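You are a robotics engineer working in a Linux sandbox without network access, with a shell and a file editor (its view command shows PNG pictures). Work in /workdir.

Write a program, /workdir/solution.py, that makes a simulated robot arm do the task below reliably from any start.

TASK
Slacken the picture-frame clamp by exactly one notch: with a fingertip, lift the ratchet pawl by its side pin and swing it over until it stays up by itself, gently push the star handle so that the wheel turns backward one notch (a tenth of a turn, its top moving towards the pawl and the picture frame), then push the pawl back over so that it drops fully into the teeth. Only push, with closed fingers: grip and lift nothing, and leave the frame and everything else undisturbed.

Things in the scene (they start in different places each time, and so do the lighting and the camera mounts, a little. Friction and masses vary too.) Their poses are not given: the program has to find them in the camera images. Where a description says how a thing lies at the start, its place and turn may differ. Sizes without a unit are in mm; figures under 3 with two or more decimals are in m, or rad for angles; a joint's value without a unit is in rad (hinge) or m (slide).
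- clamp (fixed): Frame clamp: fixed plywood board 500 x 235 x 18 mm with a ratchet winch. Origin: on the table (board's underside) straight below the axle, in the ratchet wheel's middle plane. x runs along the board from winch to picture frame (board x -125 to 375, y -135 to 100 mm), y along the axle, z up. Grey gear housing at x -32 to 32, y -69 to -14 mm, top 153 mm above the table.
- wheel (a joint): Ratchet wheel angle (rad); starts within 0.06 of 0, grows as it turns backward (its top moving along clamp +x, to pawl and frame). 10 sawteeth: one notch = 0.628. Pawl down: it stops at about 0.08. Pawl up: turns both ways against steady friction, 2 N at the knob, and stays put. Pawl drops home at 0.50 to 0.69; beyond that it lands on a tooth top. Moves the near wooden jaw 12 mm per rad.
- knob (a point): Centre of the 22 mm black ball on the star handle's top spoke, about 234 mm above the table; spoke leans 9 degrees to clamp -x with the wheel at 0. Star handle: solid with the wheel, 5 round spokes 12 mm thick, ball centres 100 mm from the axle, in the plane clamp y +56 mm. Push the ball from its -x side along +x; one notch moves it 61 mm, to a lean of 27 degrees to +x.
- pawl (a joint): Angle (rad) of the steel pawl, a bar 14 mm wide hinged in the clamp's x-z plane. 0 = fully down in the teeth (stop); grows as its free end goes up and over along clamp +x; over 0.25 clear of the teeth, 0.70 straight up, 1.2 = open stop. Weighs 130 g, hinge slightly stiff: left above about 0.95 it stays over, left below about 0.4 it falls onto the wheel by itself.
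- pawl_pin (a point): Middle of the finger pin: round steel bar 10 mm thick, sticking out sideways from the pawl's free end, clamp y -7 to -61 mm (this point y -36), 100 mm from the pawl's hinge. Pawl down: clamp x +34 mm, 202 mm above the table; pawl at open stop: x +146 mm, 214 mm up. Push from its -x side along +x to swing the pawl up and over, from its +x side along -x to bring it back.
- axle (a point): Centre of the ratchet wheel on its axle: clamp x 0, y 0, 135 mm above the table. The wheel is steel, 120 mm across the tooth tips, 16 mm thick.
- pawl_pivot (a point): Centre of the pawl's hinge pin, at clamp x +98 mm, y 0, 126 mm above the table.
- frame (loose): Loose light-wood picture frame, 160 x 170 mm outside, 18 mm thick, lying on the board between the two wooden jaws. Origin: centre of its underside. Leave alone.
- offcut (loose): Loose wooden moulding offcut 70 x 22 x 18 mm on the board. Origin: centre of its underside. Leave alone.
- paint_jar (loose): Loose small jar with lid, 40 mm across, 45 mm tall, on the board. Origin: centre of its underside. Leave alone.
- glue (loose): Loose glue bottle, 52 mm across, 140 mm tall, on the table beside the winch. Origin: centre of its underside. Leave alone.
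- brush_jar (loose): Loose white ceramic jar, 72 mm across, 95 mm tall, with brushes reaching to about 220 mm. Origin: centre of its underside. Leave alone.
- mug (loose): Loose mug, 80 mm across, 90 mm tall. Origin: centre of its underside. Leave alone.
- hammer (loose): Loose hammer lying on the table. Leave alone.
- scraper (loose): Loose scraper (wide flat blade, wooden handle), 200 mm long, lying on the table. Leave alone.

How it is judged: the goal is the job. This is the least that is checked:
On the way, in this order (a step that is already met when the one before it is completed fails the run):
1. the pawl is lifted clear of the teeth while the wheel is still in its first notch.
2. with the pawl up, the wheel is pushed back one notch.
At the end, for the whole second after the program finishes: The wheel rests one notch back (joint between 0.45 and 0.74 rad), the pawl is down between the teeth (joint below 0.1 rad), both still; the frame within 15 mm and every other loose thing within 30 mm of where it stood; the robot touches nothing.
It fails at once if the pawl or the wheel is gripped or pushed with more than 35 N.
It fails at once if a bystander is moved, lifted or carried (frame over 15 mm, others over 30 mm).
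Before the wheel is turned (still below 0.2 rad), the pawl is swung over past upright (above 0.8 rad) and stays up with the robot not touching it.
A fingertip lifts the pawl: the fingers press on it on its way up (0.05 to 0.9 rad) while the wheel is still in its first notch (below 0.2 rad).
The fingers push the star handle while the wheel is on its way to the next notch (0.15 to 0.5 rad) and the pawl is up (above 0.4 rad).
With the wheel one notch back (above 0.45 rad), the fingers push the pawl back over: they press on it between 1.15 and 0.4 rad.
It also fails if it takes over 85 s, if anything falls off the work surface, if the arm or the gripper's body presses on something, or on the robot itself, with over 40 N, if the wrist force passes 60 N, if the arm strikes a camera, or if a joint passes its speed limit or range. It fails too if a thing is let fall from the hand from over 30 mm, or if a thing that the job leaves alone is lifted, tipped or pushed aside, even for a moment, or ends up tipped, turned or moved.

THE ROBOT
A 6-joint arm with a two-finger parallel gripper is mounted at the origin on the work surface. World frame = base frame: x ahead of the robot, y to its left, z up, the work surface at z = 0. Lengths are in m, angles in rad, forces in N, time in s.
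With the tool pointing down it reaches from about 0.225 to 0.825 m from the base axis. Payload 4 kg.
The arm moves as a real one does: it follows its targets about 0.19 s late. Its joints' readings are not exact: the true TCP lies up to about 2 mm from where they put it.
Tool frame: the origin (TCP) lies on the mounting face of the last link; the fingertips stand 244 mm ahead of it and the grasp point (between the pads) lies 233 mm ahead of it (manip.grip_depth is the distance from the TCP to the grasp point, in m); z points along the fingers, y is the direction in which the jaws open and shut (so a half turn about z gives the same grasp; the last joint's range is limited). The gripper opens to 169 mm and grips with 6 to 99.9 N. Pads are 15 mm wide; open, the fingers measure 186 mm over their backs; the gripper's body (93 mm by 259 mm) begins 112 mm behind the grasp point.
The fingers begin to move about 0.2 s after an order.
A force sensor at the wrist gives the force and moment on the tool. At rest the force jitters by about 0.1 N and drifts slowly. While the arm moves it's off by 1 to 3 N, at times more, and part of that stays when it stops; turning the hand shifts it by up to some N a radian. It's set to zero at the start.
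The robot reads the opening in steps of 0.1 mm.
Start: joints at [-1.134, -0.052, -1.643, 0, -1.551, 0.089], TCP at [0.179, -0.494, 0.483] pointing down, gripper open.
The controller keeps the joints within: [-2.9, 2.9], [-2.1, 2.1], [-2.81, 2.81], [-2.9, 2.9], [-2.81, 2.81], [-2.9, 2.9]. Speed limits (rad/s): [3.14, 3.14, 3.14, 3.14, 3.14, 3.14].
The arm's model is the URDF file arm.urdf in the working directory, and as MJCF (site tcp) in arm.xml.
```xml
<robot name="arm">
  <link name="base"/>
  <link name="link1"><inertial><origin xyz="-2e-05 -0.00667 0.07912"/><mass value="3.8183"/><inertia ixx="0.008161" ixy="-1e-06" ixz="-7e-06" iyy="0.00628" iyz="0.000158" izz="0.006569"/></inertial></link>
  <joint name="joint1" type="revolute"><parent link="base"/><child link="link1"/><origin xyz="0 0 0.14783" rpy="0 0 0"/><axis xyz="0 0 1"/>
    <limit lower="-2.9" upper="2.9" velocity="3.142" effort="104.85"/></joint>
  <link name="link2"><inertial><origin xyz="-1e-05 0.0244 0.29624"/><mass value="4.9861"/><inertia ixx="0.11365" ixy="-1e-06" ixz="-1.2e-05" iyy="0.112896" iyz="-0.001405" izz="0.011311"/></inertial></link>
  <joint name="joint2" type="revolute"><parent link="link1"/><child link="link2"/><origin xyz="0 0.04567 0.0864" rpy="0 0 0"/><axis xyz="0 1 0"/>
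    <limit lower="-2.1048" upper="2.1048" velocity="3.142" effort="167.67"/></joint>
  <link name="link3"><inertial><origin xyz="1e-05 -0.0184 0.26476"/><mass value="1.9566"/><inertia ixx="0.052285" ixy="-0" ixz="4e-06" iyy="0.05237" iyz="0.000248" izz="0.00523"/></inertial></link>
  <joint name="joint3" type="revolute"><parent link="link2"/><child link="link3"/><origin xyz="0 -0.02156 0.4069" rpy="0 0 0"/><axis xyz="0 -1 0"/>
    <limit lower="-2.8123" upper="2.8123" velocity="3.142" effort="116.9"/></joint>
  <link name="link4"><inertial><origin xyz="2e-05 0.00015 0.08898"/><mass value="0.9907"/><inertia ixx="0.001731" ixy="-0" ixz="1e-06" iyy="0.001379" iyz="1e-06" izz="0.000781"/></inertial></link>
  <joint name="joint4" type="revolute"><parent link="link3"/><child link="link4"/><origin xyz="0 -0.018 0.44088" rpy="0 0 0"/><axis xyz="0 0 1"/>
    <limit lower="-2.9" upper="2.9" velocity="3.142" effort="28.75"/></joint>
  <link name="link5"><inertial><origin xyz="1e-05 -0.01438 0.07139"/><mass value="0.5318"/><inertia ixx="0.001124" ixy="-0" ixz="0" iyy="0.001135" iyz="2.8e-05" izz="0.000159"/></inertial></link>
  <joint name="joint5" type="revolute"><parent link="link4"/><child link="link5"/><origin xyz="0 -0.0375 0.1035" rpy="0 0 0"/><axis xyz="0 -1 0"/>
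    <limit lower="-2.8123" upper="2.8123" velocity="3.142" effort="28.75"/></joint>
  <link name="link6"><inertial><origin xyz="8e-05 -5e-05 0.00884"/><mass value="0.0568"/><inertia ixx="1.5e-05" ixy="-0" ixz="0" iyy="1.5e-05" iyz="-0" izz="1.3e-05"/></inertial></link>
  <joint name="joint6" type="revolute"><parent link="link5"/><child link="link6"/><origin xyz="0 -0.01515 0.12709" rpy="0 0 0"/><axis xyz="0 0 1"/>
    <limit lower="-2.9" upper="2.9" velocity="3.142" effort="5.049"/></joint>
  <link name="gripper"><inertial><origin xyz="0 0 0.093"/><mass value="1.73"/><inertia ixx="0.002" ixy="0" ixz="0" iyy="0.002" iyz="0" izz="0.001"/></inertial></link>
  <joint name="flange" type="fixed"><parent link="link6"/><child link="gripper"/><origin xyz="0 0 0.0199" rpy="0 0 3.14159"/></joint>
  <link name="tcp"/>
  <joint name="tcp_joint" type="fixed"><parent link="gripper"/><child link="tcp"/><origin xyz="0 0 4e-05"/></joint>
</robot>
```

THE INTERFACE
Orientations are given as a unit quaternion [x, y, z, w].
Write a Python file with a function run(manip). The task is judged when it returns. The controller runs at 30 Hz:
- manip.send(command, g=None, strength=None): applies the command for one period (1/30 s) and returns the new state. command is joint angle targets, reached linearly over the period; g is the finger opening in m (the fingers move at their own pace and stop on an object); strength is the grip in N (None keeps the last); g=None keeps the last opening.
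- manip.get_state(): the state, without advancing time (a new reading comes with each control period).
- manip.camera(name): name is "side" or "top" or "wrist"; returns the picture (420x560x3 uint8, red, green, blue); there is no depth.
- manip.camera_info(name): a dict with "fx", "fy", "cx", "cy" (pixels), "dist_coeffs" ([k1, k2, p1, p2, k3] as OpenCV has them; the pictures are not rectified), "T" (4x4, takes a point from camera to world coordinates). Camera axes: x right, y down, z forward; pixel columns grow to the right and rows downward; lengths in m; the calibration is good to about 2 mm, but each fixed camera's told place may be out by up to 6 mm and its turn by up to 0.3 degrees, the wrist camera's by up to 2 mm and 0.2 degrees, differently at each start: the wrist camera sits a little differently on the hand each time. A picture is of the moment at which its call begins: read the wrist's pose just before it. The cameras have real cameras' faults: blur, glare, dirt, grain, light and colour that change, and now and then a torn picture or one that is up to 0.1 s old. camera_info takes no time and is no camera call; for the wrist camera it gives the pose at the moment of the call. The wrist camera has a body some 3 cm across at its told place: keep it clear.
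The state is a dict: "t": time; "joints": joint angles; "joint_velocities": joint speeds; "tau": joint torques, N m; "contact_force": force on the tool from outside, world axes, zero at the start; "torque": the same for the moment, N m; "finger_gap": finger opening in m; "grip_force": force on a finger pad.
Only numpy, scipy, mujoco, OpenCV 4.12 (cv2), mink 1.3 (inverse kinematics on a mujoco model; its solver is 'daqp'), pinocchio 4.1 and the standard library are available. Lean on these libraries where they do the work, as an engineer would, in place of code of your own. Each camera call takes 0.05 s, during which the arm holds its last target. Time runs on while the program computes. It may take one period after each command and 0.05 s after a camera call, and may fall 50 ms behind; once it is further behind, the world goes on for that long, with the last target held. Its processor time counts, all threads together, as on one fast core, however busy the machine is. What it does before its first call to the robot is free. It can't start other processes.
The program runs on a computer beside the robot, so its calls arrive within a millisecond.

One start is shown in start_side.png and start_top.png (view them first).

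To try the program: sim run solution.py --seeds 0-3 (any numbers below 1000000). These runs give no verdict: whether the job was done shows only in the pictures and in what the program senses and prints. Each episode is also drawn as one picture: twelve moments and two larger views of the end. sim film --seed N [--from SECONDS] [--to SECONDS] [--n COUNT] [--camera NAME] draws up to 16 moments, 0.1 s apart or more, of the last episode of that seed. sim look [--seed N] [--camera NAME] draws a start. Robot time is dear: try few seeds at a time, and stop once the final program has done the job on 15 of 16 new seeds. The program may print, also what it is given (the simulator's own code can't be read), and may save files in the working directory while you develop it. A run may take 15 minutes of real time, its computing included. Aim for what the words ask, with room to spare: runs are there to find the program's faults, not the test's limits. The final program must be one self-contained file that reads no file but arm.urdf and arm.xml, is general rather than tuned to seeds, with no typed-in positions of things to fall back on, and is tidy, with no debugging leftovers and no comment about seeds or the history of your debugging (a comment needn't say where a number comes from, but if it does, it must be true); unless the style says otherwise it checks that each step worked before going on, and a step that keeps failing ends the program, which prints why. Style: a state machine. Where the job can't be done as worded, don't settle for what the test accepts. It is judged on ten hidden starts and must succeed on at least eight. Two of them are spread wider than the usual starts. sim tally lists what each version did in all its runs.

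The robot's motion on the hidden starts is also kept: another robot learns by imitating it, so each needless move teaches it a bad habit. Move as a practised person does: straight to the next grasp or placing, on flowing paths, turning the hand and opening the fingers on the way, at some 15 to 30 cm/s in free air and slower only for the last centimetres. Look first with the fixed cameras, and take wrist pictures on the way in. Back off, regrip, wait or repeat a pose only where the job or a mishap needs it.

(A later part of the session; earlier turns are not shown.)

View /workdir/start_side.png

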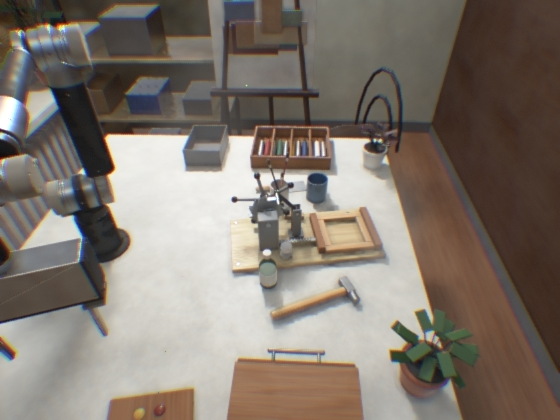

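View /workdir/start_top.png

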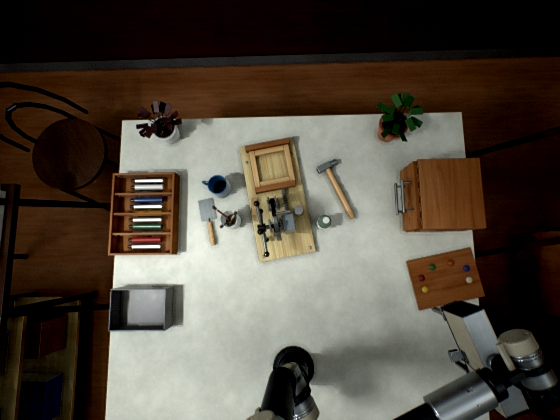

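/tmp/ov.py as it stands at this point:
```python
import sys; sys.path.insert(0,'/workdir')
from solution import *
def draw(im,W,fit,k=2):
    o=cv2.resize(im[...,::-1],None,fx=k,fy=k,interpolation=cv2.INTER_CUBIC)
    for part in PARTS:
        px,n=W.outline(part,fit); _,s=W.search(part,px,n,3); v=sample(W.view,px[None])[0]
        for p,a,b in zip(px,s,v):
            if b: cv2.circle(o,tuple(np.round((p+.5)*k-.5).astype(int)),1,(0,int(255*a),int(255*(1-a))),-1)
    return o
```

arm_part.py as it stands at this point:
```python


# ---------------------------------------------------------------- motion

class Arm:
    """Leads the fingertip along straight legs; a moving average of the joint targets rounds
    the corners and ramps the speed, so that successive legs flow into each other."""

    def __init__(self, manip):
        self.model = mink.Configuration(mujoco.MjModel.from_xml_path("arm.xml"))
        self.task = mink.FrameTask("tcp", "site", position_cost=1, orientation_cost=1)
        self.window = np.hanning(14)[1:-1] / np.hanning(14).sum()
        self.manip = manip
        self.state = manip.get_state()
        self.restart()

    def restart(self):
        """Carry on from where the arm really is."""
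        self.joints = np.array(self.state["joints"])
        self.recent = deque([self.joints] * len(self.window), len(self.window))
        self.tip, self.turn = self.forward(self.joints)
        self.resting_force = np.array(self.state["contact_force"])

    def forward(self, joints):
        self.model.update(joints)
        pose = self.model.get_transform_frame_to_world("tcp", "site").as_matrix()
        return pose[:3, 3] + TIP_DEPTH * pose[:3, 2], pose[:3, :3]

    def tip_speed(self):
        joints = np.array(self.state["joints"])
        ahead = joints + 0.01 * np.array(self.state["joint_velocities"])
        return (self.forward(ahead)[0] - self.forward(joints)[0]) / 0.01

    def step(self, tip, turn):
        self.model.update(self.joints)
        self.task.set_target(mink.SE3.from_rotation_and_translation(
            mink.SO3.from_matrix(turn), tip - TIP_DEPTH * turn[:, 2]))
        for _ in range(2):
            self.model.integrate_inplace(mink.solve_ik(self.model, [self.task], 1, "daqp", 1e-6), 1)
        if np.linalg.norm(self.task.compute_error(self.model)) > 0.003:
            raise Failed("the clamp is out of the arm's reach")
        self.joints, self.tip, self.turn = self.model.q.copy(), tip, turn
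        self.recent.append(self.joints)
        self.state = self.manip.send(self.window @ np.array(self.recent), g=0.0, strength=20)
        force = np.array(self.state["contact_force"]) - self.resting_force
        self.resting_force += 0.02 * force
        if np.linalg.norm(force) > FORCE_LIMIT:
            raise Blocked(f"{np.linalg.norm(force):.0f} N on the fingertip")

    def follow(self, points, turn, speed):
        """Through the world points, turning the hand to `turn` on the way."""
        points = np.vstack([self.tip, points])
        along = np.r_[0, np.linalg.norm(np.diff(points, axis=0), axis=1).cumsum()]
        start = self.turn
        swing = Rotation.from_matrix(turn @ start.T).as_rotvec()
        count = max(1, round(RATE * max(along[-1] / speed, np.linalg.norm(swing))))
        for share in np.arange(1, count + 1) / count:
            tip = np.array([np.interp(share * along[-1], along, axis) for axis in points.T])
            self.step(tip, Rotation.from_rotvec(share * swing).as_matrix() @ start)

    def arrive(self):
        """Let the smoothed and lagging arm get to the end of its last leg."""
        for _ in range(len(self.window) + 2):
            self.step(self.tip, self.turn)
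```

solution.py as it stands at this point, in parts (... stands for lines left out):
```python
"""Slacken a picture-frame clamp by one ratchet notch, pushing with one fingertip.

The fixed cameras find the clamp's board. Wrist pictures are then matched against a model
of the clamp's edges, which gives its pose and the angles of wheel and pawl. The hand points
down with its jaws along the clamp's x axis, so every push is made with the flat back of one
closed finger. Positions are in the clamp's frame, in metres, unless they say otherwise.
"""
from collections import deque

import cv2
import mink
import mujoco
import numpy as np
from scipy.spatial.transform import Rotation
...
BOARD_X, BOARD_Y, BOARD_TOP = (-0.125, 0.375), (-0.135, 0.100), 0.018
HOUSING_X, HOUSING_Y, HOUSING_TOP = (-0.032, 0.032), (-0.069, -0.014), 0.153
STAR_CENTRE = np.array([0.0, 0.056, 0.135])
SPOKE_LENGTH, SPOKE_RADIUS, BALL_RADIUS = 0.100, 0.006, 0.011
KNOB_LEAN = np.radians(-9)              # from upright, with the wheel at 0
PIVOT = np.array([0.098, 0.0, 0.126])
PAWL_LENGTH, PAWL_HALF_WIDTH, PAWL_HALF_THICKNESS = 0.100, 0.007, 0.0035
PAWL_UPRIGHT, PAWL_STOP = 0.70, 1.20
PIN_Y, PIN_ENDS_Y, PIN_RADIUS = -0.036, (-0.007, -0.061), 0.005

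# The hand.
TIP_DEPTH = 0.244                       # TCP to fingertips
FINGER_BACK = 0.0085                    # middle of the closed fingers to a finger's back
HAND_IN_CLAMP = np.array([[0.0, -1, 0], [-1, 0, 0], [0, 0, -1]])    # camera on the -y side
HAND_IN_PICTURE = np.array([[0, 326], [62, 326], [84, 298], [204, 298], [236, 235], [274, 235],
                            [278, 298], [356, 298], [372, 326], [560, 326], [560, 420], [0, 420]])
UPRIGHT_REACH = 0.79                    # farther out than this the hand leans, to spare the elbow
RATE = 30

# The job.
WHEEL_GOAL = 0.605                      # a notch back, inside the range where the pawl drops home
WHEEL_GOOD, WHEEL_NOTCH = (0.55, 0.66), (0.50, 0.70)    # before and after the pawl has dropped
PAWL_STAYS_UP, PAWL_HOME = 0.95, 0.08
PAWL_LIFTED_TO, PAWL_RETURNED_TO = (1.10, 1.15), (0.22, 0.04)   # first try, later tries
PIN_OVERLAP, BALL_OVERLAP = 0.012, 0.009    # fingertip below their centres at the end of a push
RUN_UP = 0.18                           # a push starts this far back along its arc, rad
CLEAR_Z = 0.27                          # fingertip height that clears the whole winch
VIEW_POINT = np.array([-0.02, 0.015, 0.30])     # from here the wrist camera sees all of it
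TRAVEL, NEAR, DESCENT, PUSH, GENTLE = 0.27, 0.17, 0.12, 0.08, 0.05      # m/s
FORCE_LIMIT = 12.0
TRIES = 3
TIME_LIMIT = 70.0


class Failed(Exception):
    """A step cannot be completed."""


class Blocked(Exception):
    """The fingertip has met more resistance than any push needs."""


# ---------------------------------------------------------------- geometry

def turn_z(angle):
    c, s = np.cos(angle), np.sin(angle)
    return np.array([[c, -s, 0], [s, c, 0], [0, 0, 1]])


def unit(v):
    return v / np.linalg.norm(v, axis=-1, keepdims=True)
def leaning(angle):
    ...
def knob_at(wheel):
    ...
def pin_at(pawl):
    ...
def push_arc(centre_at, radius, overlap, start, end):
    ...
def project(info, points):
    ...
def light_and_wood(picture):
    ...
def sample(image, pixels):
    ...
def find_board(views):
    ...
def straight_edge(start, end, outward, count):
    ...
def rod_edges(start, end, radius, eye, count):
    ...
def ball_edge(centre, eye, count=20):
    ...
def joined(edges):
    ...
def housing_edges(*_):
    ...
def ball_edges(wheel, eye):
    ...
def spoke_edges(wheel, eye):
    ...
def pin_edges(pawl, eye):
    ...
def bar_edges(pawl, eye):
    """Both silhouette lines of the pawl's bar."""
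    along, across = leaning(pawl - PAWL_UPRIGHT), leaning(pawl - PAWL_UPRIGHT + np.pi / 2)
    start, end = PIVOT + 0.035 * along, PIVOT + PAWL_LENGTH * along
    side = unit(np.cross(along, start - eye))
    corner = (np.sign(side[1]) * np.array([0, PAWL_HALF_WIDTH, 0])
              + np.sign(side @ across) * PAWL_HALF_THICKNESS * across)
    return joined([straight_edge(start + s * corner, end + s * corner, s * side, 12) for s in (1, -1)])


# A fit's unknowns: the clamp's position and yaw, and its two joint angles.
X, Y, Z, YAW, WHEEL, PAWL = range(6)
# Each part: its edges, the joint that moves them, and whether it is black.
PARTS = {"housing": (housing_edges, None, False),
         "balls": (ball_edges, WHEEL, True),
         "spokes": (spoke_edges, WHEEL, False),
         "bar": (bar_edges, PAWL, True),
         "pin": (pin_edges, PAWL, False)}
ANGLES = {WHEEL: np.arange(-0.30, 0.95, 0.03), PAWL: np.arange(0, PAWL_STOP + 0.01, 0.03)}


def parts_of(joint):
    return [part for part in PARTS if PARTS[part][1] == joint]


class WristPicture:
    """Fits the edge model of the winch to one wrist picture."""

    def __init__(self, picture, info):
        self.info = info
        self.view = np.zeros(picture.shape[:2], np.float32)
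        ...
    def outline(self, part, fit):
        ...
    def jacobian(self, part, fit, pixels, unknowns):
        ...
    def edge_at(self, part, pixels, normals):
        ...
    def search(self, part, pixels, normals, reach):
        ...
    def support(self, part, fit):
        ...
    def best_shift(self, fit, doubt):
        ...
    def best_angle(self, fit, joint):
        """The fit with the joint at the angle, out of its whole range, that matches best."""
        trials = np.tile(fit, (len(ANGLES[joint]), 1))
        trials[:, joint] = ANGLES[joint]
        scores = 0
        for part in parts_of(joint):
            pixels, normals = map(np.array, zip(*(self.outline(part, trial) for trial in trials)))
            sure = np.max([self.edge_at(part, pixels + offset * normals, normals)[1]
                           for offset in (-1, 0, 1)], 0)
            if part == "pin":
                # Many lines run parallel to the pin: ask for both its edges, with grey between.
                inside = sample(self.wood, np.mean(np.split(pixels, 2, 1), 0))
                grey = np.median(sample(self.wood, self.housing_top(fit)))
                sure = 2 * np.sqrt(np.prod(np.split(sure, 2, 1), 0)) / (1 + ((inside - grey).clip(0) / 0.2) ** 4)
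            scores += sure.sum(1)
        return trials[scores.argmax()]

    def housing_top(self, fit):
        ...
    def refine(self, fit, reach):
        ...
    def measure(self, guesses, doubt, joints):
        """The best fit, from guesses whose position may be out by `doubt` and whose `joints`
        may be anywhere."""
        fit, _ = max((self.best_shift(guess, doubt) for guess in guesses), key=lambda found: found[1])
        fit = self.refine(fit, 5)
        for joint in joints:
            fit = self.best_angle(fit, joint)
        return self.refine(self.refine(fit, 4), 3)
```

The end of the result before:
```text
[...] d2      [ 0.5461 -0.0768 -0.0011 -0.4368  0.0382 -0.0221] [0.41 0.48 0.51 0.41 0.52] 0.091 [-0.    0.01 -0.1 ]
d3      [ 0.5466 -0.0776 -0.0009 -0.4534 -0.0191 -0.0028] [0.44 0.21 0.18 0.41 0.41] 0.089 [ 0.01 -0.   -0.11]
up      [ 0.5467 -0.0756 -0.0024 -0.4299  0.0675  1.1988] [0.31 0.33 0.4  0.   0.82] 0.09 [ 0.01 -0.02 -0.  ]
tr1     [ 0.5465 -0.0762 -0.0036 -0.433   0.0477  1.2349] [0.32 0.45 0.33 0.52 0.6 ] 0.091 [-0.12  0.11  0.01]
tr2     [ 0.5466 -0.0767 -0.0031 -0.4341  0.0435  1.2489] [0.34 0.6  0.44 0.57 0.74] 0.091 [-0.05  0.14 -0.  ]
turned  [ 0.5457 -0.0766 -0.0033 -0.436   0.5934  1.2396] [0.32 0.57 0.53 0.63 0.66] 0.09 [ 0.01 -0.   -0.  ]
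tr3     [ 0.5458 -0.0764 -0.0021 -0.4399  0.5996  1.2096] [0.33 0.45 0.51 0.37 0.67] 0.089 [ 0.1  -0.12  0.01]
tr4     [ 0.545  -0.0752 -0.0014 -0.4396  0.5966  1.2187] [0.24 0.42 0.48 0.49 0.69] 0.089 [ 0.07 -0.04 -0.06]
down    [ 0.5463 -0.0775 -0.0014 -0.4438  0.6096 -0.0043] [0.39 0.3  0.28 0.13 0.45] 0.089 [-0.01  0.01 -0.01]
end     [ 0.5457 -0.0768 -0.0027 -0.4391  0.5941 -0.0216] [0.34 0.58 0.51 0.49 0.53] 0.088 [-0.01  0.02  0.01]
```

```bash
cd /workdir; python3 - <<'E'
s=open('solution.py').read()
arm=open('arm_part.py').read()
arm=arm.replace('''    def tip_speed(self):
        joints = np.array(self.state["joints"])
        ahead = joints + 0.01 * np.array(self.state["joint_velocities"])
        return (self.forward(ahead)[0] - self.forward(joints)[0]) / 0.01

    def step(self, tip, turn):
        self.model.update(self.joints)
        self.task.set_target(mink.SE3.from_rotation_and_translation(
            mink.SO3.from_matrix(turn), tip - TIP_DEPTH * turn[:, 2]))
''','''    def sideways_speed(self):
        joints = np.array(self.state["joints"])
        ahead = joints + 0.01 * np.array(self.state["joint_velocities"])
        return np.linalg.norm((self.forward(ahead)[0] - self.forward(joints)[0])[:2]) / 0.01

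    def step(self, tip, turn):
        leant = lean_at(tip) @ turn
        self.model.update(self.joints)
        self.task.set_target(mink.SE3.from_rotation_and_translation(
            mink.SO3.from_matrix(leant), tip - TIP_DEPTH * leant[:, 2]))
''')
arm=arm.replace('''        self.tip, self.turn = self.forward(self.joints)
''','''        self.tip, leant = self.forward(self.joints)
        self.turn = lean_at(self.tip).T @ leant
''')
arm=arm.replace('''class Arm:''','''def lean_at(tip):
    """Outward lean of the fingers that keeps the wrist within the upright reach."""
    reach = np.linalg.norm(tip[:2])
    angle = max(0.0, reach - UPRIGHT_REACH) / WRIST_TO_TIP
    return Rotation.from_rotvec(angle * np.array([tip[1], -tip[0], 0]) / reach).as_matrix()


class Arm:''')
arm=arm.replace('''            raise Blocked(f"{np.linalg.norm(force):.0f} N on the fingertip")''','''            raise Blocked(force)''')
arm+='''
    def give_way(self, force):
        """Stop pushing and move a little way along the force on the fingertip."""
        self.restart()
        self.resting_force -= force / 2
        self.follow([self.tip + 0.012 * unit(force)], self.turn, PUSH)
'''
s=s.replace("FINGER_BACK = 0.0085 ","WRIST_TO_TIP = 0.391\nFINGER_BACK = 0.0085 ")
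s=s.replace('''    """The fingertip has met more resistance than any push needs."""
''','''    """The fingertip has met more resistance than any push needs."""

    def __init__(self, force):
        super().__init__(f"{np.linalg.norm(force):.0f} N on the fingertip")
        self.force = force
''')
s=s.replace('''        return self.refine(self.refine(fit, 4), 3)
''','''        return self.refine(self.refine(fit, 4), 3)

    def confirms(self, fit, joints):
        """Whether the picture bears out the fit: the star handle, and the pawl if it was sought."""
        groups = [["balls"], ["housing", "spokes"]] + [parts_of(PAWL)] * (PAWL in joints)
        return all(np.mean([self.support(part, fit) for part in group]) > MIN_SUPPORT for group in groups)
''')
s=s.replace("ANGLES = {","MIN_SUPPORT = 0.25\nANGLES = {")
s+=arm+'''

# ---------------------------------------------------------------- the job

class Job:
    """State machine: each state does one step, looks at the result and returns the next state."""

    def __init__(self, manip):
        self.arm = Arm(manip)
        self.manip = manip
        self.fit = np.zeros(6)          # the clamp as last seen
        self.visits = Counter()
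        self.previous = None            # the state before the present one

    def run(self):
        state = self.locate
        while state is not None:
            self.visits[state] += 1
            if self.visits[state] > TRIES:
                raise Failed(f"{state.__name__} still does not work after {TRIES} tries ({self.report()})")
            if self.arm.state["t"] > TIME_LIMIT:
                raise Failed(f"out of time before {state.__name__} ({self.report()})")
            try:
                following = state()
            except Blocked as blocked:
                print(f"{state.__name__} was blocked: {blocked}")
                self.arm.give_way(blocked.force)
                following = self.survey
            self.previous, state = state, following

    def report(self):
        return f"wheel {self.fit[WHEEL]:.2f} rad, pawl {self.fit[PAWL]:.2f} rad"

    def next_state(self):
        """The step that the wheel's and the pawl's angles call for."""
        wheel, pawl = self.fit[WHEEL], self.fit[PAWL]
        if pawl < PAWL_HOME and WHEEL_NOTCH[0] < wheel < WHEEL_NOTCH[1]:
            return None
        if WHEEL_GOOD[0] < wheel < WHEEL_GOOD[1]:
            return self.drop_pawl
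        return self.turn_wheel if pawl > PAWL_STAYS_UP else self.lift_pawl

    # States.

    def locate(self):
        views = [(self.manip.camera(name), self.manip.camera_info(name)) for name in ("top", "side")]
        self.fit[[X, Y, YAW]], score = find_board(views)
        return self.approach if score > MIN_BOARD_SCORE else self.locate

    def approach(self):
        """Fly to the pin, and take the first wrist picture on the way down to it."""
        self.move([[0, PIN_Y, 0.335]], TRAVEL)
        self.move([[0, PIN_Y, CLEAR_Z]], DESCENT)
        self.look([], doubt=0.024)
        return self.next_state()

    def lift_pawl(self):
        end = PAWL_LIFTED_TO[self.visits[self.lift_pawl] > 1]
        self.push_pin(0.0, end, via=[] if self.previous == self.approach else None)
        self.move([[0.07, PIN_Y, 0.222], [-0.03, -0.005, 0.232]], NEAR)
        self.fit[PAWL] = PAWL_STOP
        self.look([PAWL])
        return self.next_state()

    def turn_wheel(self):
        start = self.fit[WHEEL] - RUN_UP * np.sign(WHEEL_GOAL - self.fit[WHEEL])
        arc = push_arc(knob_at, BALL_RADIUS, BALL_OVERLAP, start, WHEEL_GOAL)
        round_knob = [arc[0] + [-0.014, -0.028, 0.008], arc[0] + [-0.014, -0.004, 0]]
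        self.reach(arc[0], round_knob if self.previous == self.lift_pawl and start < 0 else None)
        self.move(arc, GENTLE)
        self.arm.arrive()
        self.fit[WHEEL] = WHEEL_GOAL
        self.look([WHEEL])
        return self.next_state()

    def drop_pawl(self):
        end = PAWL_RETURNED_TO[self.visits[self.drop_pawl] > 1]
        over_pin = [[0.012, 0.050, 0.224], [0.016, 0.018, 0.238], [0.13, PIN_Y, 0.25], [0.178, PIN_Y, 0.245]]
        beside_knob = self.previous == self.turn_wheel and self.tip()[0] < knob_at(WHEEL_GOAL)[0]
        self.push_pin(PAWL_STOP, end, via=over_pin if beside_knob else None)
        tip = self.tip()
        self.move([[tip[0] + 0.006, PIN_Y, 0.255], VIEW_POINT], NEAR)
        self.arm.arrive()
        self.fit[PAWL] = 0.0
        self.look([WHEEL, PAWL])
        return self.next_state()

    def survey(self):
        """After a mishap: get clear and see how things stand."""
        self.go_to_view_point()
        self.look([WHEEL, PAWL], doubt=0.024)
        return self.next_state()

    # Moving, in the clamp's frame.

    def tip(self):
        return (self.arm.tip - self.fit[:3]) @ turn_z(self.fit[YAW])

    def move(self, points, speed):
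        turn = turn_z(self.fit[YAW])
        self.arm.follow(np.array(points) @ turn.T + self.fit[:3], turn @ HAND_IN_CLAMP, speed)

    def rise(self):
        x, y, z = self.tip()
        if z < CLEAR_Z:
            self.move([[x, y, CLEAR_Z + 0.01]], DESCENT)

    def go_to_view_point(self):
        self.rise()
        self.move([VIEW_POINT], NEAR)
        self.arm.arrive()

    def reach(self, target, via):
        """To the start of a push: by the short way `via`, or else over the top of the winch."""
        if via is None or self.tip()[2] > CLEAR_Z + 0.02:
            self.rise()
            via = [[*target[:2], CLEAR_Z]]
        if via:
            self.move(via, NEAR)
        self.move([target], DESCENT)

    def push_pin(self, start, end, via):
        arc = push_arc(pin_at, PIN_RADIUS, PIN_OVERLAP, start - RUN_UP * np.sign(end - start), end)
        self.reach(arc[0], via)
        self.move(arc[:6], GENTLE)
        self.move(arc[6:], PUSH)
        self.arm.arrive()

    # Looking.

    def look(self, joints, doubt=0.004):
        """Update the fit from a wrist picture, seeking `joints` over their whole range.

        A picture that shows what is expected is taken at its word, without stopping. Anything
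        else is looked at again standing still, and if need be from the view point."""
        for attempt in range(6):
            if attempt == 1:
                self.arm.arrive()
            elif attempt == 3:
                self.go_to_view_point()
                joints, doubt = [WHEEL, PAWL], 0.032
            speed = self.arm.sideways_speed()
            info = self.manip.camera_info("wrist")
            picture = WristPicture(self.manip.camera("wrist"), info)
            wheel_offsets = (-0.04, 0.0, 0.04) if doubt > 0.01 else (0.0,)
            guesses = [self.fit + offset * np.eye(6)[WHEEL] for offset in wheel_offsets]
            fit = picture.measure(guesses, doubt, joints)
            change = abs(fit - self.fit)
            expected = change[:2].max() < doubt and change[Z] < 0.008 and change[WHEEL] < 0.08 and change[PAWL] < PAWL_HOME
            if picture.confirms(fit, joints) and (expected or attempt > 0):
                trusted = [WHEEL] + joints + [X, Y, YAW] * bool(speed < 0.05 or doubt > 0.01)
                self.fit[trusted] = fit[trusted]
                return
        raise Failed("the wrist camera cannot make out the winch")


def run(manip):
    job = Job(manip)
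    try:
        job.run()
    except (Failed, Blocked) as failure:
        print(f"Stopped: {failure}")
    else:
        print(f"Done: {job.report()}")
'''
s=s.replace("from collections import deque","from collections import Counter, deque").replace("FORCE_LIMIT = 12.0","MIN_BOARD_SCORE = 0.4\nFORCE_LIMIT = 12.0")
open('solution.py','w').write(s)
E
cat > dev_tail.py <<'E'

import pickle, time
_run=run
def run(manip):
    rec=dict(log=[],shots=[],fixed=[])
    class M:
        def __getattr__(s,k): return getattr(manip,k)
        def send(s,*a,**k):
            st=manip.send(*a,**k); rec['log'].append((a[0],st)); return st
        def camera(s,n):
            info=manip.camera_info(n); im=manip.camera(n)
            (rec['shots'] if n=='wrist' else rec['fixed']).append(dict(im=im,info=info,t=manip.get_state()['t'])); return im
    om=WristPicture.measure
    def measure(s,g,d,j):
        f=om(s,g,d,j); rec['shots'][-1].update(guesses=[x.copy() for x in g],doubt=d,joints=list(j),fit=f.copy()); return f
    WristPicture.measure=measure
    try: _run(M())
    finally:
        np.set_printoptions(precision=3,suppress=True,linewidth=150)
        for s in rec['shots']:
            W=WristPicture(s['im'],s['info']); print(round(s['t'],1),(s['fit'][:3]*1000).round(1),s['fit'][3:],np.array([W.support(p,s['fit']) for p in PARTS]).round(2))
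        g=rec['shots'][0]['guesses'][0]; print('coarse',g[[0,1,3]])
        pickle.dump(rec,open(f'data/r_{g[0]:.3f}_{g[1]:.3f}_{time.time_ns()%1000}.pkl','wb'))
E
cat solution.py dev_tail.py > dev.py; sim run dev.py --seeds 2-5
```

```text
seed 2: ran (17.11 s, 0.33 s of it while the program computed)
  peaks (forces smoothed over 0.04 s; joint_speed as a share of its limit): {'wrist_N': 3.61, 'joint_speed': 0.24}
  printed:
    Done: wheel 0.58 rad, pawl 0.03 rad
    2.9 [570.7 -67.   -1.9] [-0.087  0.015  0.012] [0.52 0.56 0.45 0.46 0.6 ]
    7.0 [571.1 -67.1  -0.6] [-0.087  0.053  1.196] [0.51 0.08 0.32 0.35 0.59]
    7.6 [568.8 -66.9  -1.3] [-0.087  0.01   1.226] [0.5  0.55 0.58 0.55 0.47]
    10.2 [570.8 -66.7  -3.7] [-0.084  0.573  1.283] [0.56 0.59 0.44 0.66 0.43]
    15.7 [569.9 -67.2  -2.4] [-0.091  0.579  0.028] [0.53 0.57 0.49 0.41 0.53]
    coarse [ 0.581 -0.074 -0.07 ]
seed 3: ran (16.7 s, 0.4 s of it while the program computed)
  peaks (forces smoothed over 0.04 s; joint_speed as a share of its limit): {'wrist_N': 4.47, 'joint_speed': 0.23}
  printed:
    Done: wheel 0.60 rad, pawl 0.03 rad
    3.0 [526.7   5.8  -1.5] [0.108 0.03  0.006] [0.59 0.54 0.44 0.34 0.55]
    7.2 [527.    5.6  -1.9] [0.106 0.035 1.215] [0.58 0.32 0.27 0.46 0.66]
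    9.8 [526.8   5.5  -3. ] [0.109 0.592 1.228] [0.56 0.55 0.47 0.56 0.77]
    15.3 [526.    5.7  -2. ] [0.103 0.605 0.027] [0.59 0.56 0.55 0.39 0.51]
    coarse [0.53  0.    0.105]
seed 4: ran (16.59 s, 0.36 s of it while the program computed)
  peaks (forces smoothed over 0.04 s; joint_speed as a share of its limit): {'wrist_N': 3.52, 'joint_speed': 0.33}
  printed:
    Done: wheel 0.60 rad, pawl 0.01 rad
    2.9 [472.4   7.4  -3.3] [-0.386  0.021  0.001] [0.7  0.57 0.51 0.43 0.5 ]
    7.0 [472.9   7.3  -2.9] [-0.389  0.008  1.206] [0.64 0.34 0.35 0.43 0.68]
    9.7 [472.7   7.6  -4.5] [-0.383  0.594  1.227] [0.52 0.61 0.57 0.57 0.77]
    15.2 [471.9   7.4  -3.4] [-0.39   0.6    0.013] [0.63 0.6  0.54 0.44 0.53]
    coarse [ 0.467  0.011 -0.384]
seed 5: ran (16.66 s, 0.33 s of it while the program computed)
  peaks (forces smoothed over 0.04 s; joint_speed as a share of its limit): {'wrist_N': 3.74, 'joint_speed': 0.25}
  printed:
    Done: wheel 0.60 rad, pawl -0.01 rad
    2.9 [468.6   7.2  -3. ] [ 0.04  -0.018 -0.004] [0.62 0.58 0.69 0.46 0.43]
    7.0 [469.4   7.6  -3.1] [ 0.04  -0.017  1.206] [0.55 0.39 0.59 0.57 0.71]
    9.8 [468.5   7.3  -3.7] [0.043 0.595 1.221] [0.63 0.64 0.67 0.57 0.8 ]
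    15.3 [467.9   7.1  -3.2] [ 0.035  0.601 -0.009] [0.6  0.64 0.64 0.47 0.55]
    coarse [0.466 0.009 0.035]
seed 2 drawn, picture: /workdir/pics/film_25_2.png
seed 3 drawn, picture: /workdir/pics/film_25_3.png
seed 4 drawn, picture: /workdir/pics/film_25_4.png
seed 5 drawn, picture: /workdir/pics/film_25_5.png
4 run
```

```bash
cd /workdir; cat > /tmp/v.py <<'E'
import sys; sys.path.insert(0,'/tmp')
from ov import *
import pickle,glob,os
fs=sorted(glob.glob('data/r_*'),key=os.path.getmtime)[-int(sys.argv[1]):]
rows=[];pl=[]
for f in fs:
    D=pickle.load(open(f,'rb')); S=D['shots']; S=[S[0],S[1],S[-2],S[-1]]
    rows.append(np.hstack([draw(s['im'],WristPicture(s['im'],s['info']),s['fit'],1.2 )[40:400,:520] for s in S]))
    fit=S[-1]['fit']; F=np.array([s['contact_force'] for _,s in D['log']])@turn_z(fit[3]); t=np.array([s['t'] for _,s in D['log']])
    A=Arm(type('M',(),{'get_state':lambda s:D['log'][0][1]})()); P=(np.array([A.forward(s['joints'])[0] for _,s in D['log']])-[*fit[:2],0])@turn_z(fit[3])
    v=np.linalg.norm(np.gradient(P,t,axis=0),axis=1)
    img=np.full((300,1800,3),255,np.uint8)
    for k,c in enumerate([(0,0,255),(0,160,0),(255,0,0)]): cv2.polylines(img,[np.c_[t*70,100-15*F[:,k]].astype(np.int32)],False,c)
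    cv2.polylines(img,[np.c_[t*70,295-500*v].astype(np.int32)],False,(0,0,0))
    cv2.polylines(img,[np.c_[1400+P[:,0]*1000,200-(P[:,2]-.15)*1000].astype(np.int32)],False,(0,0,0))
    cv2.polylines(img,[np.c_[1670+P[:,0]*700,200-P[:,1]*700].astype(np.int32)],False,(200,0,200))
    pl.append(img)
cv2.imwrite('/tmp/a.png',np.vstack(rows)); cv2.imwrite('/tmp/b.png',np.vstack(pl))
E
python3 /tmp/v.py 4
```

View /tmp/a.png

View /tmp/b.png

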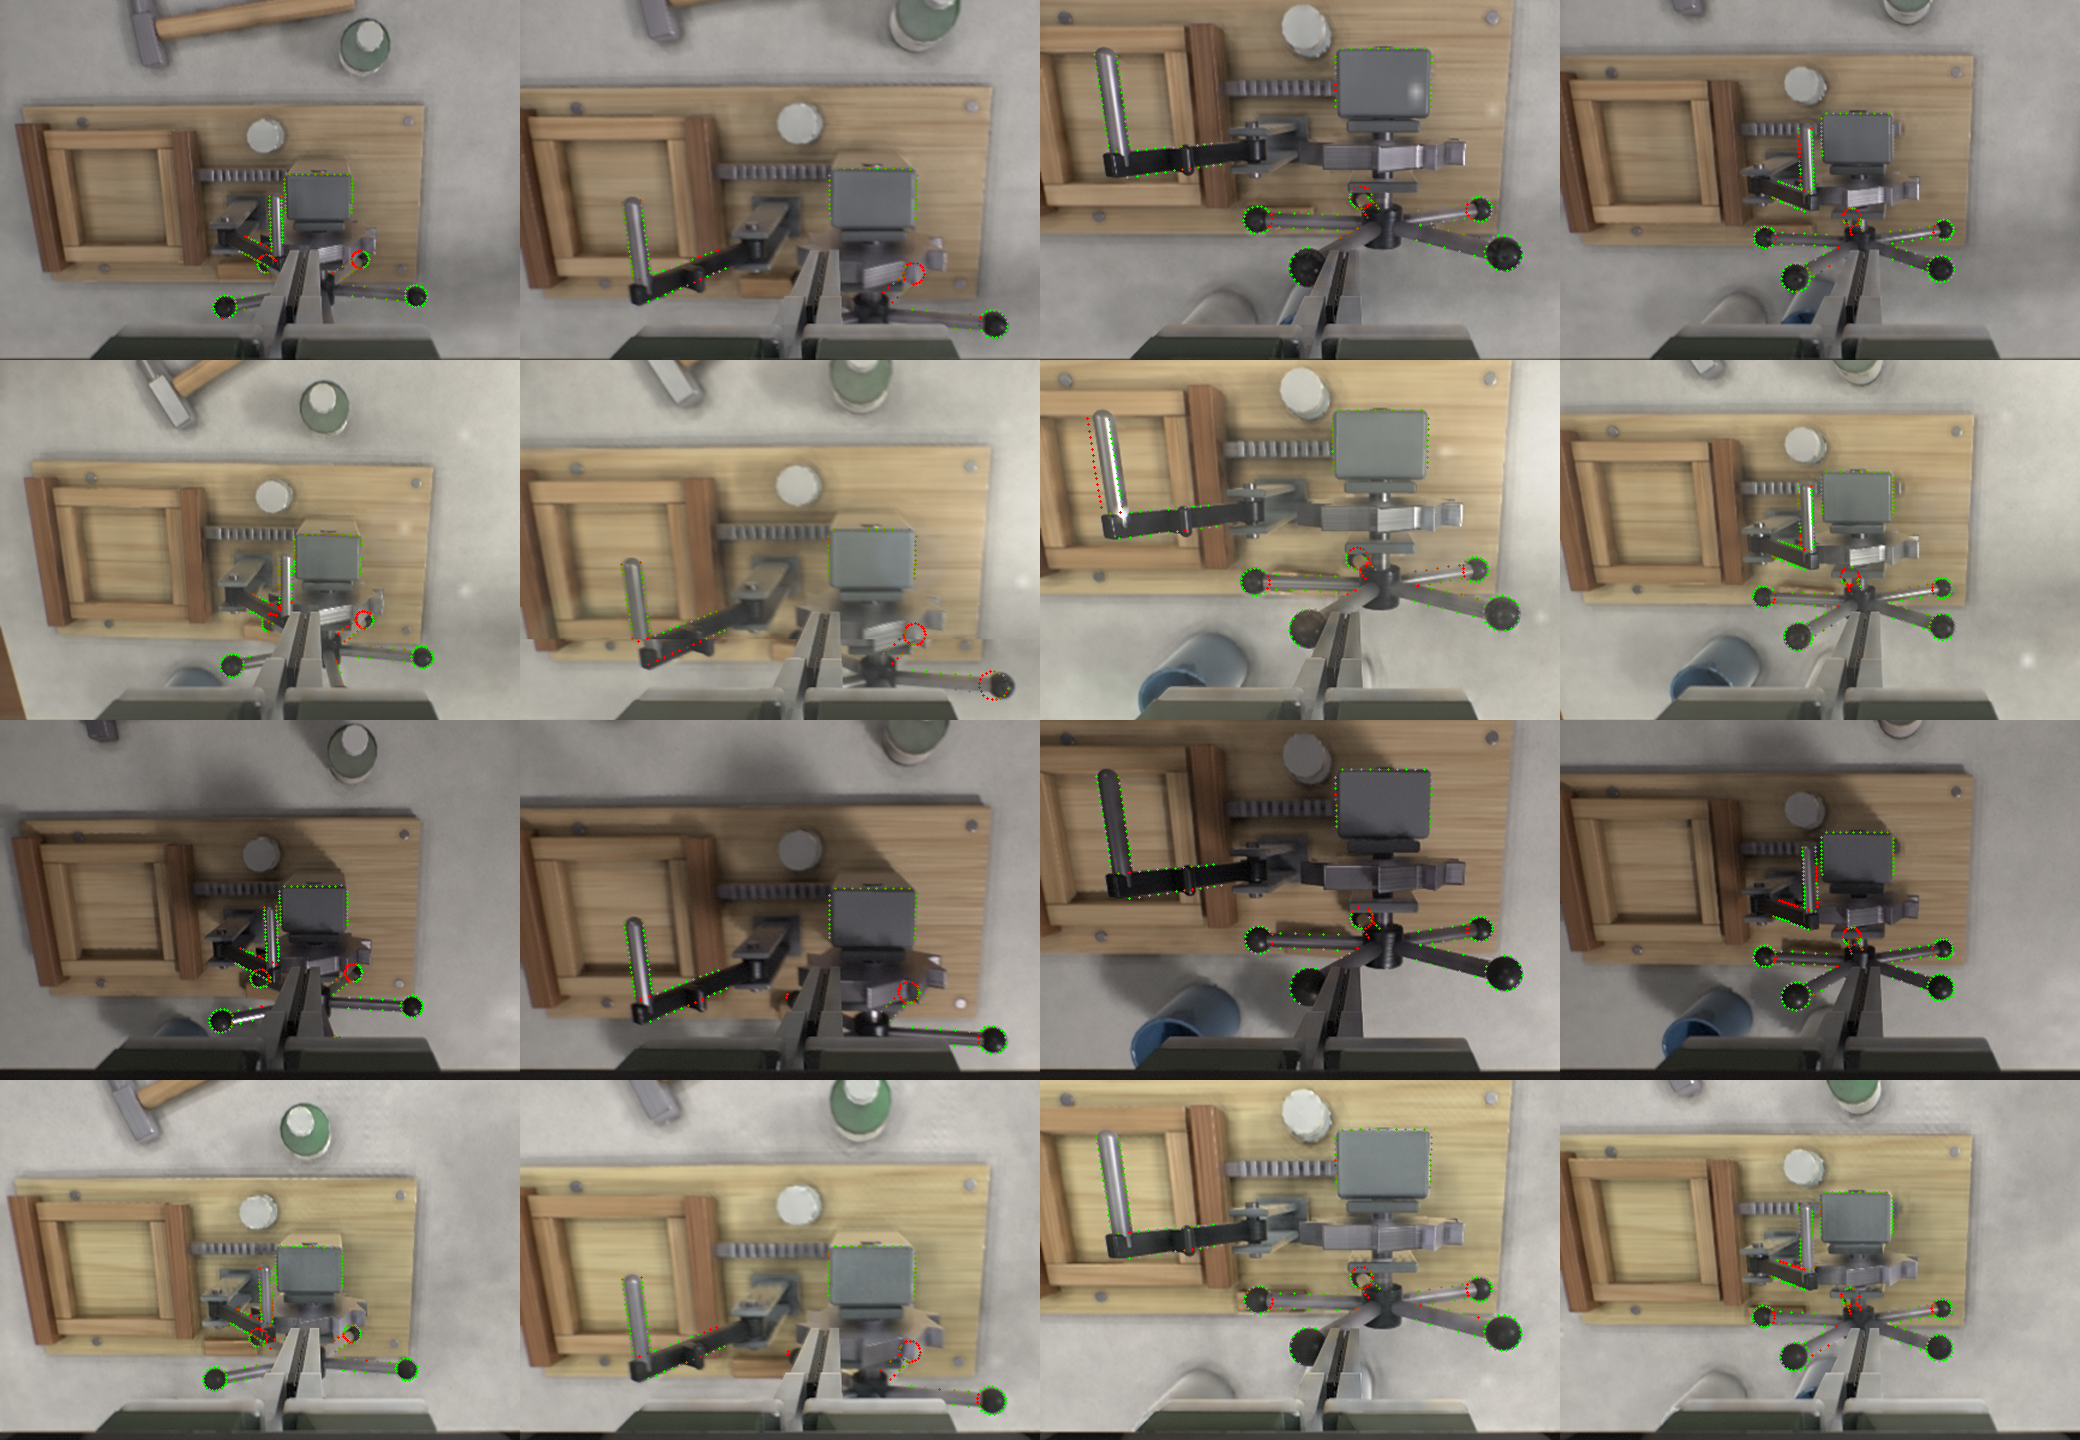

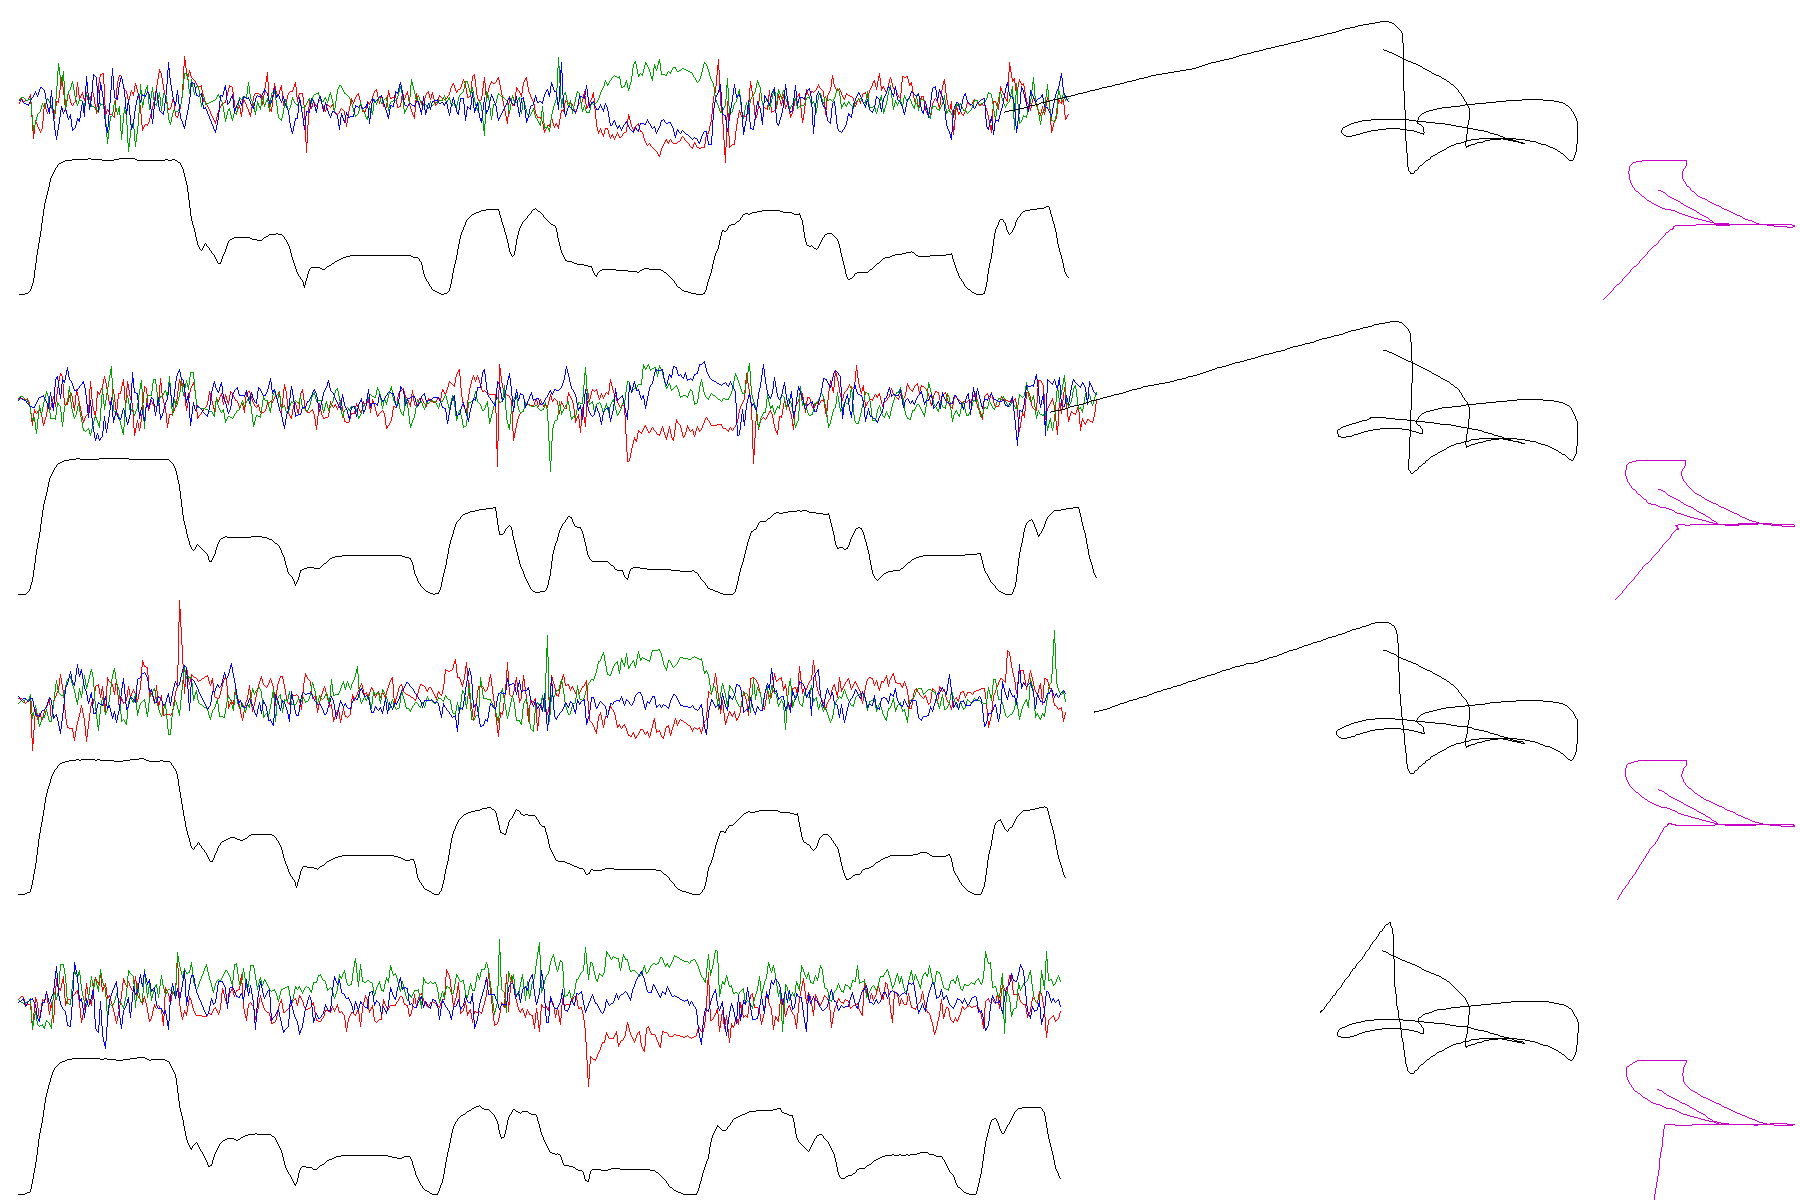

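```bash
cd /workdir; rm arm_part.py; python3 - <<'E'
s=open('solution.py').read()
def rep(a,b):
    global s
    assert s.count(a)==1,a
    s=s.replace(a,b)
rep('''        """Whether the picture bears out the fit: the star handle, and the pawl if it was sought."""
        groups = [["balls"], ["housing", "spokes"]] + [parts_of(PAWL)] * (PAWL in joints)
        return all(np.mean([self.support(part, fit) for part in group]) > MIN_SUPPORT for group in groups)
''','''        """Whether the picture bears out the fit, as a whole and for each of the joints."""
        support = {part: self.support(part, fit) for part in PARTS}
        groups = [PARTS] + [TELLTALES[joint] for joint in joints]
        return all(np.mean([support[part] for part in group]) > MIN_SUPPORT for group in groups)
''')
rep("MIN_SUPPORT = 0.25\n",'TELLTALES = {WHEEL: ["balls"], PAWL: ["bar", "pin"]}\nMIN_SUPPORT = 0.3\n')
rep('''def parts_of(joint):
    return [part for part in PARTS if PARTS[part][1] == joint]


''','')
rep("for part in parts_of(joint):","for part in (part for part in PARTS if PARTS[part][1] == joint):")
rep("WHEEL_GOAL = 0.605 ","WHEEL_GOAL = 0.61  ")
rep("FORCE_LIMIT = 12.0","FORCE_LIMIT = 10.0")
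rep('''        self.resting_force = np.array(self.state["contact_force"])
''','''        self.resting_force = np.array(self.state["contact_force"])
        self.forces = deque([self.resting_force] * 3, 3)
''')
rep('''        force = np.array(self.state["contact_force"]) - self.resting_force
        self.resting_force += 0.02 * force
''','''        self.forces.append(self.state["contact_force"])
        force = np.median(self.forces, 0) - self.resting_force
        self.resting_force = self.resting_force + 0.02 * force
''')
rep('''        self.joints, self.tip, self.turn = self.model.q.copy(), tip, turn
''','''        self.joints, self.tip, self.turn = self.model.q.copy(), tip, turn
''')
rep('''        if np.linalg.norm(force) > FORCE_LIMIT:''','''        if np.linalg.norm(force) > self.force_limit:''')
rep('''        self.state = manip.get_state()
''','''        self.state = manip.get_state()
        self.force_limit = FORCE_LIMIT
''')
s=s[:s.index("    def give_way")]+'''    def give_way(self, force):
        """Stop pushing and move a little way along the force on the fingertip."""
        self.restart()
        self.force_limit = np.inf
        self.follow([self.tip + 0.012 * unit(force)], self.turn, PUSH)
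        self.arrive()
        self.force_limit = FORCE_LIMIT
        self.restart()
'''+s[s.index("\n\n# ---------------------------------------------------------------- the job"):]
rep("self.look([], doubt=0.024)","self.look([WHEEL], rough=True)")
rep("self.look([WHEEL, PAWL], doubt=0.024)","self.look([WHEEL, PAWL], rough=True)")
a=s.index("    def turn_wheel"); b=s.index("    def survey")
s=s[:a]+'''    def turn_wheel(self):
        way = np.sign(WHEEL_GOAL - self.fit[WHEEL])
        start = self.fit[WHEEL] - way * RUN_UP
        arc = push_arc(knob_at, BALL_RADIUS, BALL_OVERLAP, start, WHEEL_GOAL) + [self.shortfall, 0, 0]
        if self.previous == self.lift_pawl and start < 0:
            via = [arc[0] + [-0.014, -0.028, 0.008], arc[0] + [-0.014, -0.004, 0]]
        elif self.previous == self.turn_wheel and way * (knob_at(WHEEL_GOAL) - self.tip())[0] > 0:
            via = []
        else:
            via = None
        self.reach(arc[0], via)
        self.move(arc, GENTLE)
        self.arm.arrive()
        pushed_to = self.arm.tip
        self.fit[WHEEL] = WHEEL_GOAL
        self.look([WHEEL])
        touching = knob_at(self.fit[WHEEL])[0] - way * (BALL_RADIUS + FINGER_BACK)
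        self.shortfall = np.clip(self.in_clamp(pushed_to)[0] - touching, -0.008, 0.008)
        self.move([self.tip() + [-way * 0.014, 0, 0.007]], DESCENT)
        return self.next_state()

    def drop_pawl(self):
        end = PAWL_RETURNED_TO[self.visits[self.drop_pawl] > 1]
        over_pin = [[0.016, 0.018, 0.238], [0.13, PIN_Y, 0.25], [0.178, PIN_Y, 0.245]]
        behind_knob = self.previous == self.turn_wheel and self.tip()[0] < knob_at(WHEEL_GOAL)[0]
        self.push_pin(PAWL_STOP, end, via=over_pin if behind_knob else None)
        self.move([[self.tip()[0] + 0.006, PIN_Y, 0.255], VIEW_POINT], NEAR)
        self.arm.arrive()
        self.fit[PAWL] = 0.0
        self.look([WHEEL, PAWL])
        return self.next_state()

'''+s[b:]
rep('''    def tip(self):
        return (self.arm.tip - self.fit[:3]) @ turn_z(self.fit[YAW])
''','''    def in_clamp(self, point):
        return (point - self.fit[:3]) @ turn_z(self.fit[YAW])

    def tip(self):
        return self.in_clamp(self.arm.tip)
''')
rep('''        self.visits = Counter()
''','''        self.shortfall = 0.0            # how far the knob lagged the fingertip in the last push
        self.visits = Counter()
''')
a=s.index("    def look("); b=s.index("def run(manip)")
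s=s[:a]+'''    def look(self, joints, rough=False):
        """Update the fit from a wrist picture, seeking `joints` over their whole range.

        A picture that shows what is expected is taken at its word, without stopping. Anything
        else is looked at again standing still, and if need be from the view point."""
        for attempt in range(6):
            if attempt == 1:
                self.arm.arrive()
            elif attempt == 3:
                self.go_to_view_point()
                joints, rough = [WHEEL, PAWL], True
            speed = self.arm.sideways_speed()
            info = self.manip.camera_info("wrist")
            picture = WristPicture(self.manip.camera("wrist"), info)
            doubt = (0.024 if rough else 0.004) + PICTURE_AGE * speed
            offsets = (-0.04, 0.0, 0.04) if rough else (0.0,)
            fit = picture.measure([self.fit + d * np.eye(6)[WHEEL] for d in offsets], doubt, joints)
            change = abs(fit - self.fit)
            expected = change[[X, Y]].max() < doubt and change[Z] < 0.012 and change[joints].max() < 0.08
            if picture.confirms(fit, joints) and (expected or attempt > 0):
                self.fit[joints] = fit[joints]
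                if rough or speed < 0.03:
                    self.fit[[X, Y, YAW]] = fit[[X, Y, YAW]]
                return
        raise Failed("the wrist camera cannot make out the winch")


'''+s[b:]
rep("RATE = 30\n","RATE = 30\nPICTURE_AGE = 0.1                       # at most, s\n")
rep("except (Failed, Blocked) as failure","except Failed as failure")
open('solution.py','w').write(s)
E
cat > /tmp/stress.py <<'E'
import sys; sys.path.insert(0,'/tmp')
from ov import *
import pickle,glob,collections
cv2.setNumThreads(1)
rng=np.random.default_rng(0)
def deg(im,k):
    x=im.astype(np.float32); m=np.median(x[:300])
    if k=='dark': x=x*35/m+rng.normal(0,3,x.shape)
    if k=='grain': x=x*110/m+rng.normal(0,14,x.shape)
    if k=='bright': x=x*290/m
    if k=='blur': x=cv2.GaussianBlur(x,(0,0),1.8)+rng.normal(0,3,x.shape)
    if k=='glare':
        Y,X=np.mgrid[:420,:560]; g=.75*np.exp(-((X-rng.uniform(150,380))**2+(Y-rng.uniform(150,300))**2)/2/70**2)[...,None]; x=x*(1-g)+255*g+rng.normal(0,3,x.shape)
    if k=='tear': r=rng.integers(150,300); x[r:]=np.roll(x[r:],rng.choice([-1,1])*rng.integers(3,15),1)
    return x.clip(0,255).astype(np.uint8)
res=collections.defaultdict(lambda:np.zeros(3,int))
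for f in sorted(glob.glob('data/r_*'))[:int(sys.argv[1])]:
    S=pickle.load(open(f,'rb'))['shots']
    for name,s,j in (('first',S[0],[WHEEL]),('up',S[-3],[PAWL]),('turned',S[-2],[WHEEL]),('end',S[-1],[WHEEL,PAWL])):
        true=s['fit'].copy(); true[2]=0
        for k in 'none dark grain bright blur glare tear'.split():
          for rep in range(3):
            g=true.copy(); g[PAWL]=1.2*(true[PAWL]>.6)
            if name=='first': g+=rng.uniform(-1,1,6)*[.016,.016,0,.045,0,0]; g[WHEEL]=0; G=[g+d*np.eye(6)[4] for d in(-.04,0,.04)]; doubt=.026
            else: g+=rng.uniform(-1,1,6)*[.002,.002,0,.01,.03,0]; G=[g]; doubt=.02 if name=='up' else .005
            W=WristPicture(deg(s['im'],k),s['info']); fit=W.measure(G,doubt,j); e=abs(fit-true)
            ch=abs(fit-g); ok=W.confirms(fit,j); exp=ch[:2].max()<doubt and ch[2]<.012 and ch[j].max()<.08
            good=(name=='up' or e[:2].max()<.0035) and all(e[q]<(.04 if q==WHEEL else .06) for q in j)
            res[name,k][0 if ok and good else 1 if not ok else 2]+=1
            if ok and not good: print(name,k,exp,(fit-true).round(3),[round(float(W.support(p,fit)),2) for p in PARTS])
for n in('first','up','turned','end'): print(n,{k[1]:v.tolist() for k,v in res.items() if k[0]==n})
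E
python3 /tmp/stress.py 9
```

```text
first tear True [ 0.003 -0.    -0.001 -0.025 -0.043  0.007] [0.52, 0.5, 0.67, 0.45, 0.57]
first tear True [ 0.013  0.    -0.001 -0.009 -0.016 -0.052] [0.4, 0.46, 0.64, 0.26, 0.48]
first tear True [ 0.012 -0.005 -0.002 -0.02  -0.042  0.091] [0.29, 0.59, 0.53, 0.36, 0.19]
first tear True [ 0.007 -0.003 -0.003 -0.004 -0.015 -0.009] [0.7, 0.58, 0.54, 0.44, 0.49]
first tear True [-0.009  0.003 -0.003  0.007  0.023  0.012] [0.66, 0.6, 0.48, 0.36, 0.53]
end tear True [-0.002  0.    -0.002 -0.001 -0.054  0.018] [0.5, 0.41, 0.52, 0.44, 0.52]
first tear True [-0.008 -0.001 -0.001  0.006  0.016  0.017] [0.59, 0.56, 0.45, 0.32, 0.55]
first tear False [-0.017 -0.002 -0.     0.014  0.024  0.069] [0.6, 0.58, 0.39, 0.29, 0.6]
turned tear False [ 0.007  0.001 -0.003 -0.008 -0.023 -0.029] [0.25, 0.58, 0.48, 0.39, 0.41]
end tear False [ 0.01   0.001 -0.002  0.001 -0.022 -0.022] [0.4, 0.48, 0.55, 0.41, 0.3]
first tear True [-0.017  0.001 -0.001  0.011  0.025  0.032] [0.11, 0.55, 0.42, 0.42, 0.41]
first tear True [ 0.016 -0.001 -0.001  0.002  0.008  0.019] [0.51, 0.43, 0.42, 0.31, 0.48]
first tear True [ 0.007 -0.    -0.002 -0.008 -0.019  0.037] [0.55, 0.54, 0.48, 0.35, 0.47]
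up tear True [ 0.006 -0.    -0.002 -0.012 -0.026 -0.087] [0.38, 0.58, 0.58, 0.48, 0.42]
end blur True [ 0.     0.    -0.003  0.002  0.001 -0.063] [0.32, 0.43, 0.32, 0.38, 0.4]
end tear False [ 0.007 -0.001 -0.003  0.001 -0.014 -0.022] [0.32, 0.59, 0.49, 0.4, 0.41]
end tear False [-0.008  0.001 -0.003  0.014  0.023  0.08 ] [0.23, 0.59, 0.52, 0.38, 0.5]
first {'none': [12, 0, 0], 'dark': [12, 0, 0], 'grain': [12, 0, 0], 'bright': [12, 0, 0], 'blur': [12, 0, 0], 'glare': [6, 6, 0], 'tear': [2, 0, 10]}
up {'none': [12, 0, 0], 'dark': [12, 0, 0], 'grain': [12, 0, 0], 'bright': [12, 0, 0], 'blur': [12, 0, 0], 'glare': [11, 1, 0], 'tear': [11, 0, 1]}
turned {'none': [12, 0, 0], 'dark': [12, 0, 0], 'grain': [12, 0, 0], 'bright': [12, 0, 0], 'blur': [12, 0, 0], 'glare': [12, 0, 0], 'tear': [9, 2, 1]}
end {'none': [12, 0, 0], 'dark': [12, 0, 0], 'grain': [12, 0, 0], 'bright': [12, 0, 0], 'blur': [11, 0, 1], 'glare': [3, 9, 0], 'tear': [5, 3, 4]}
```

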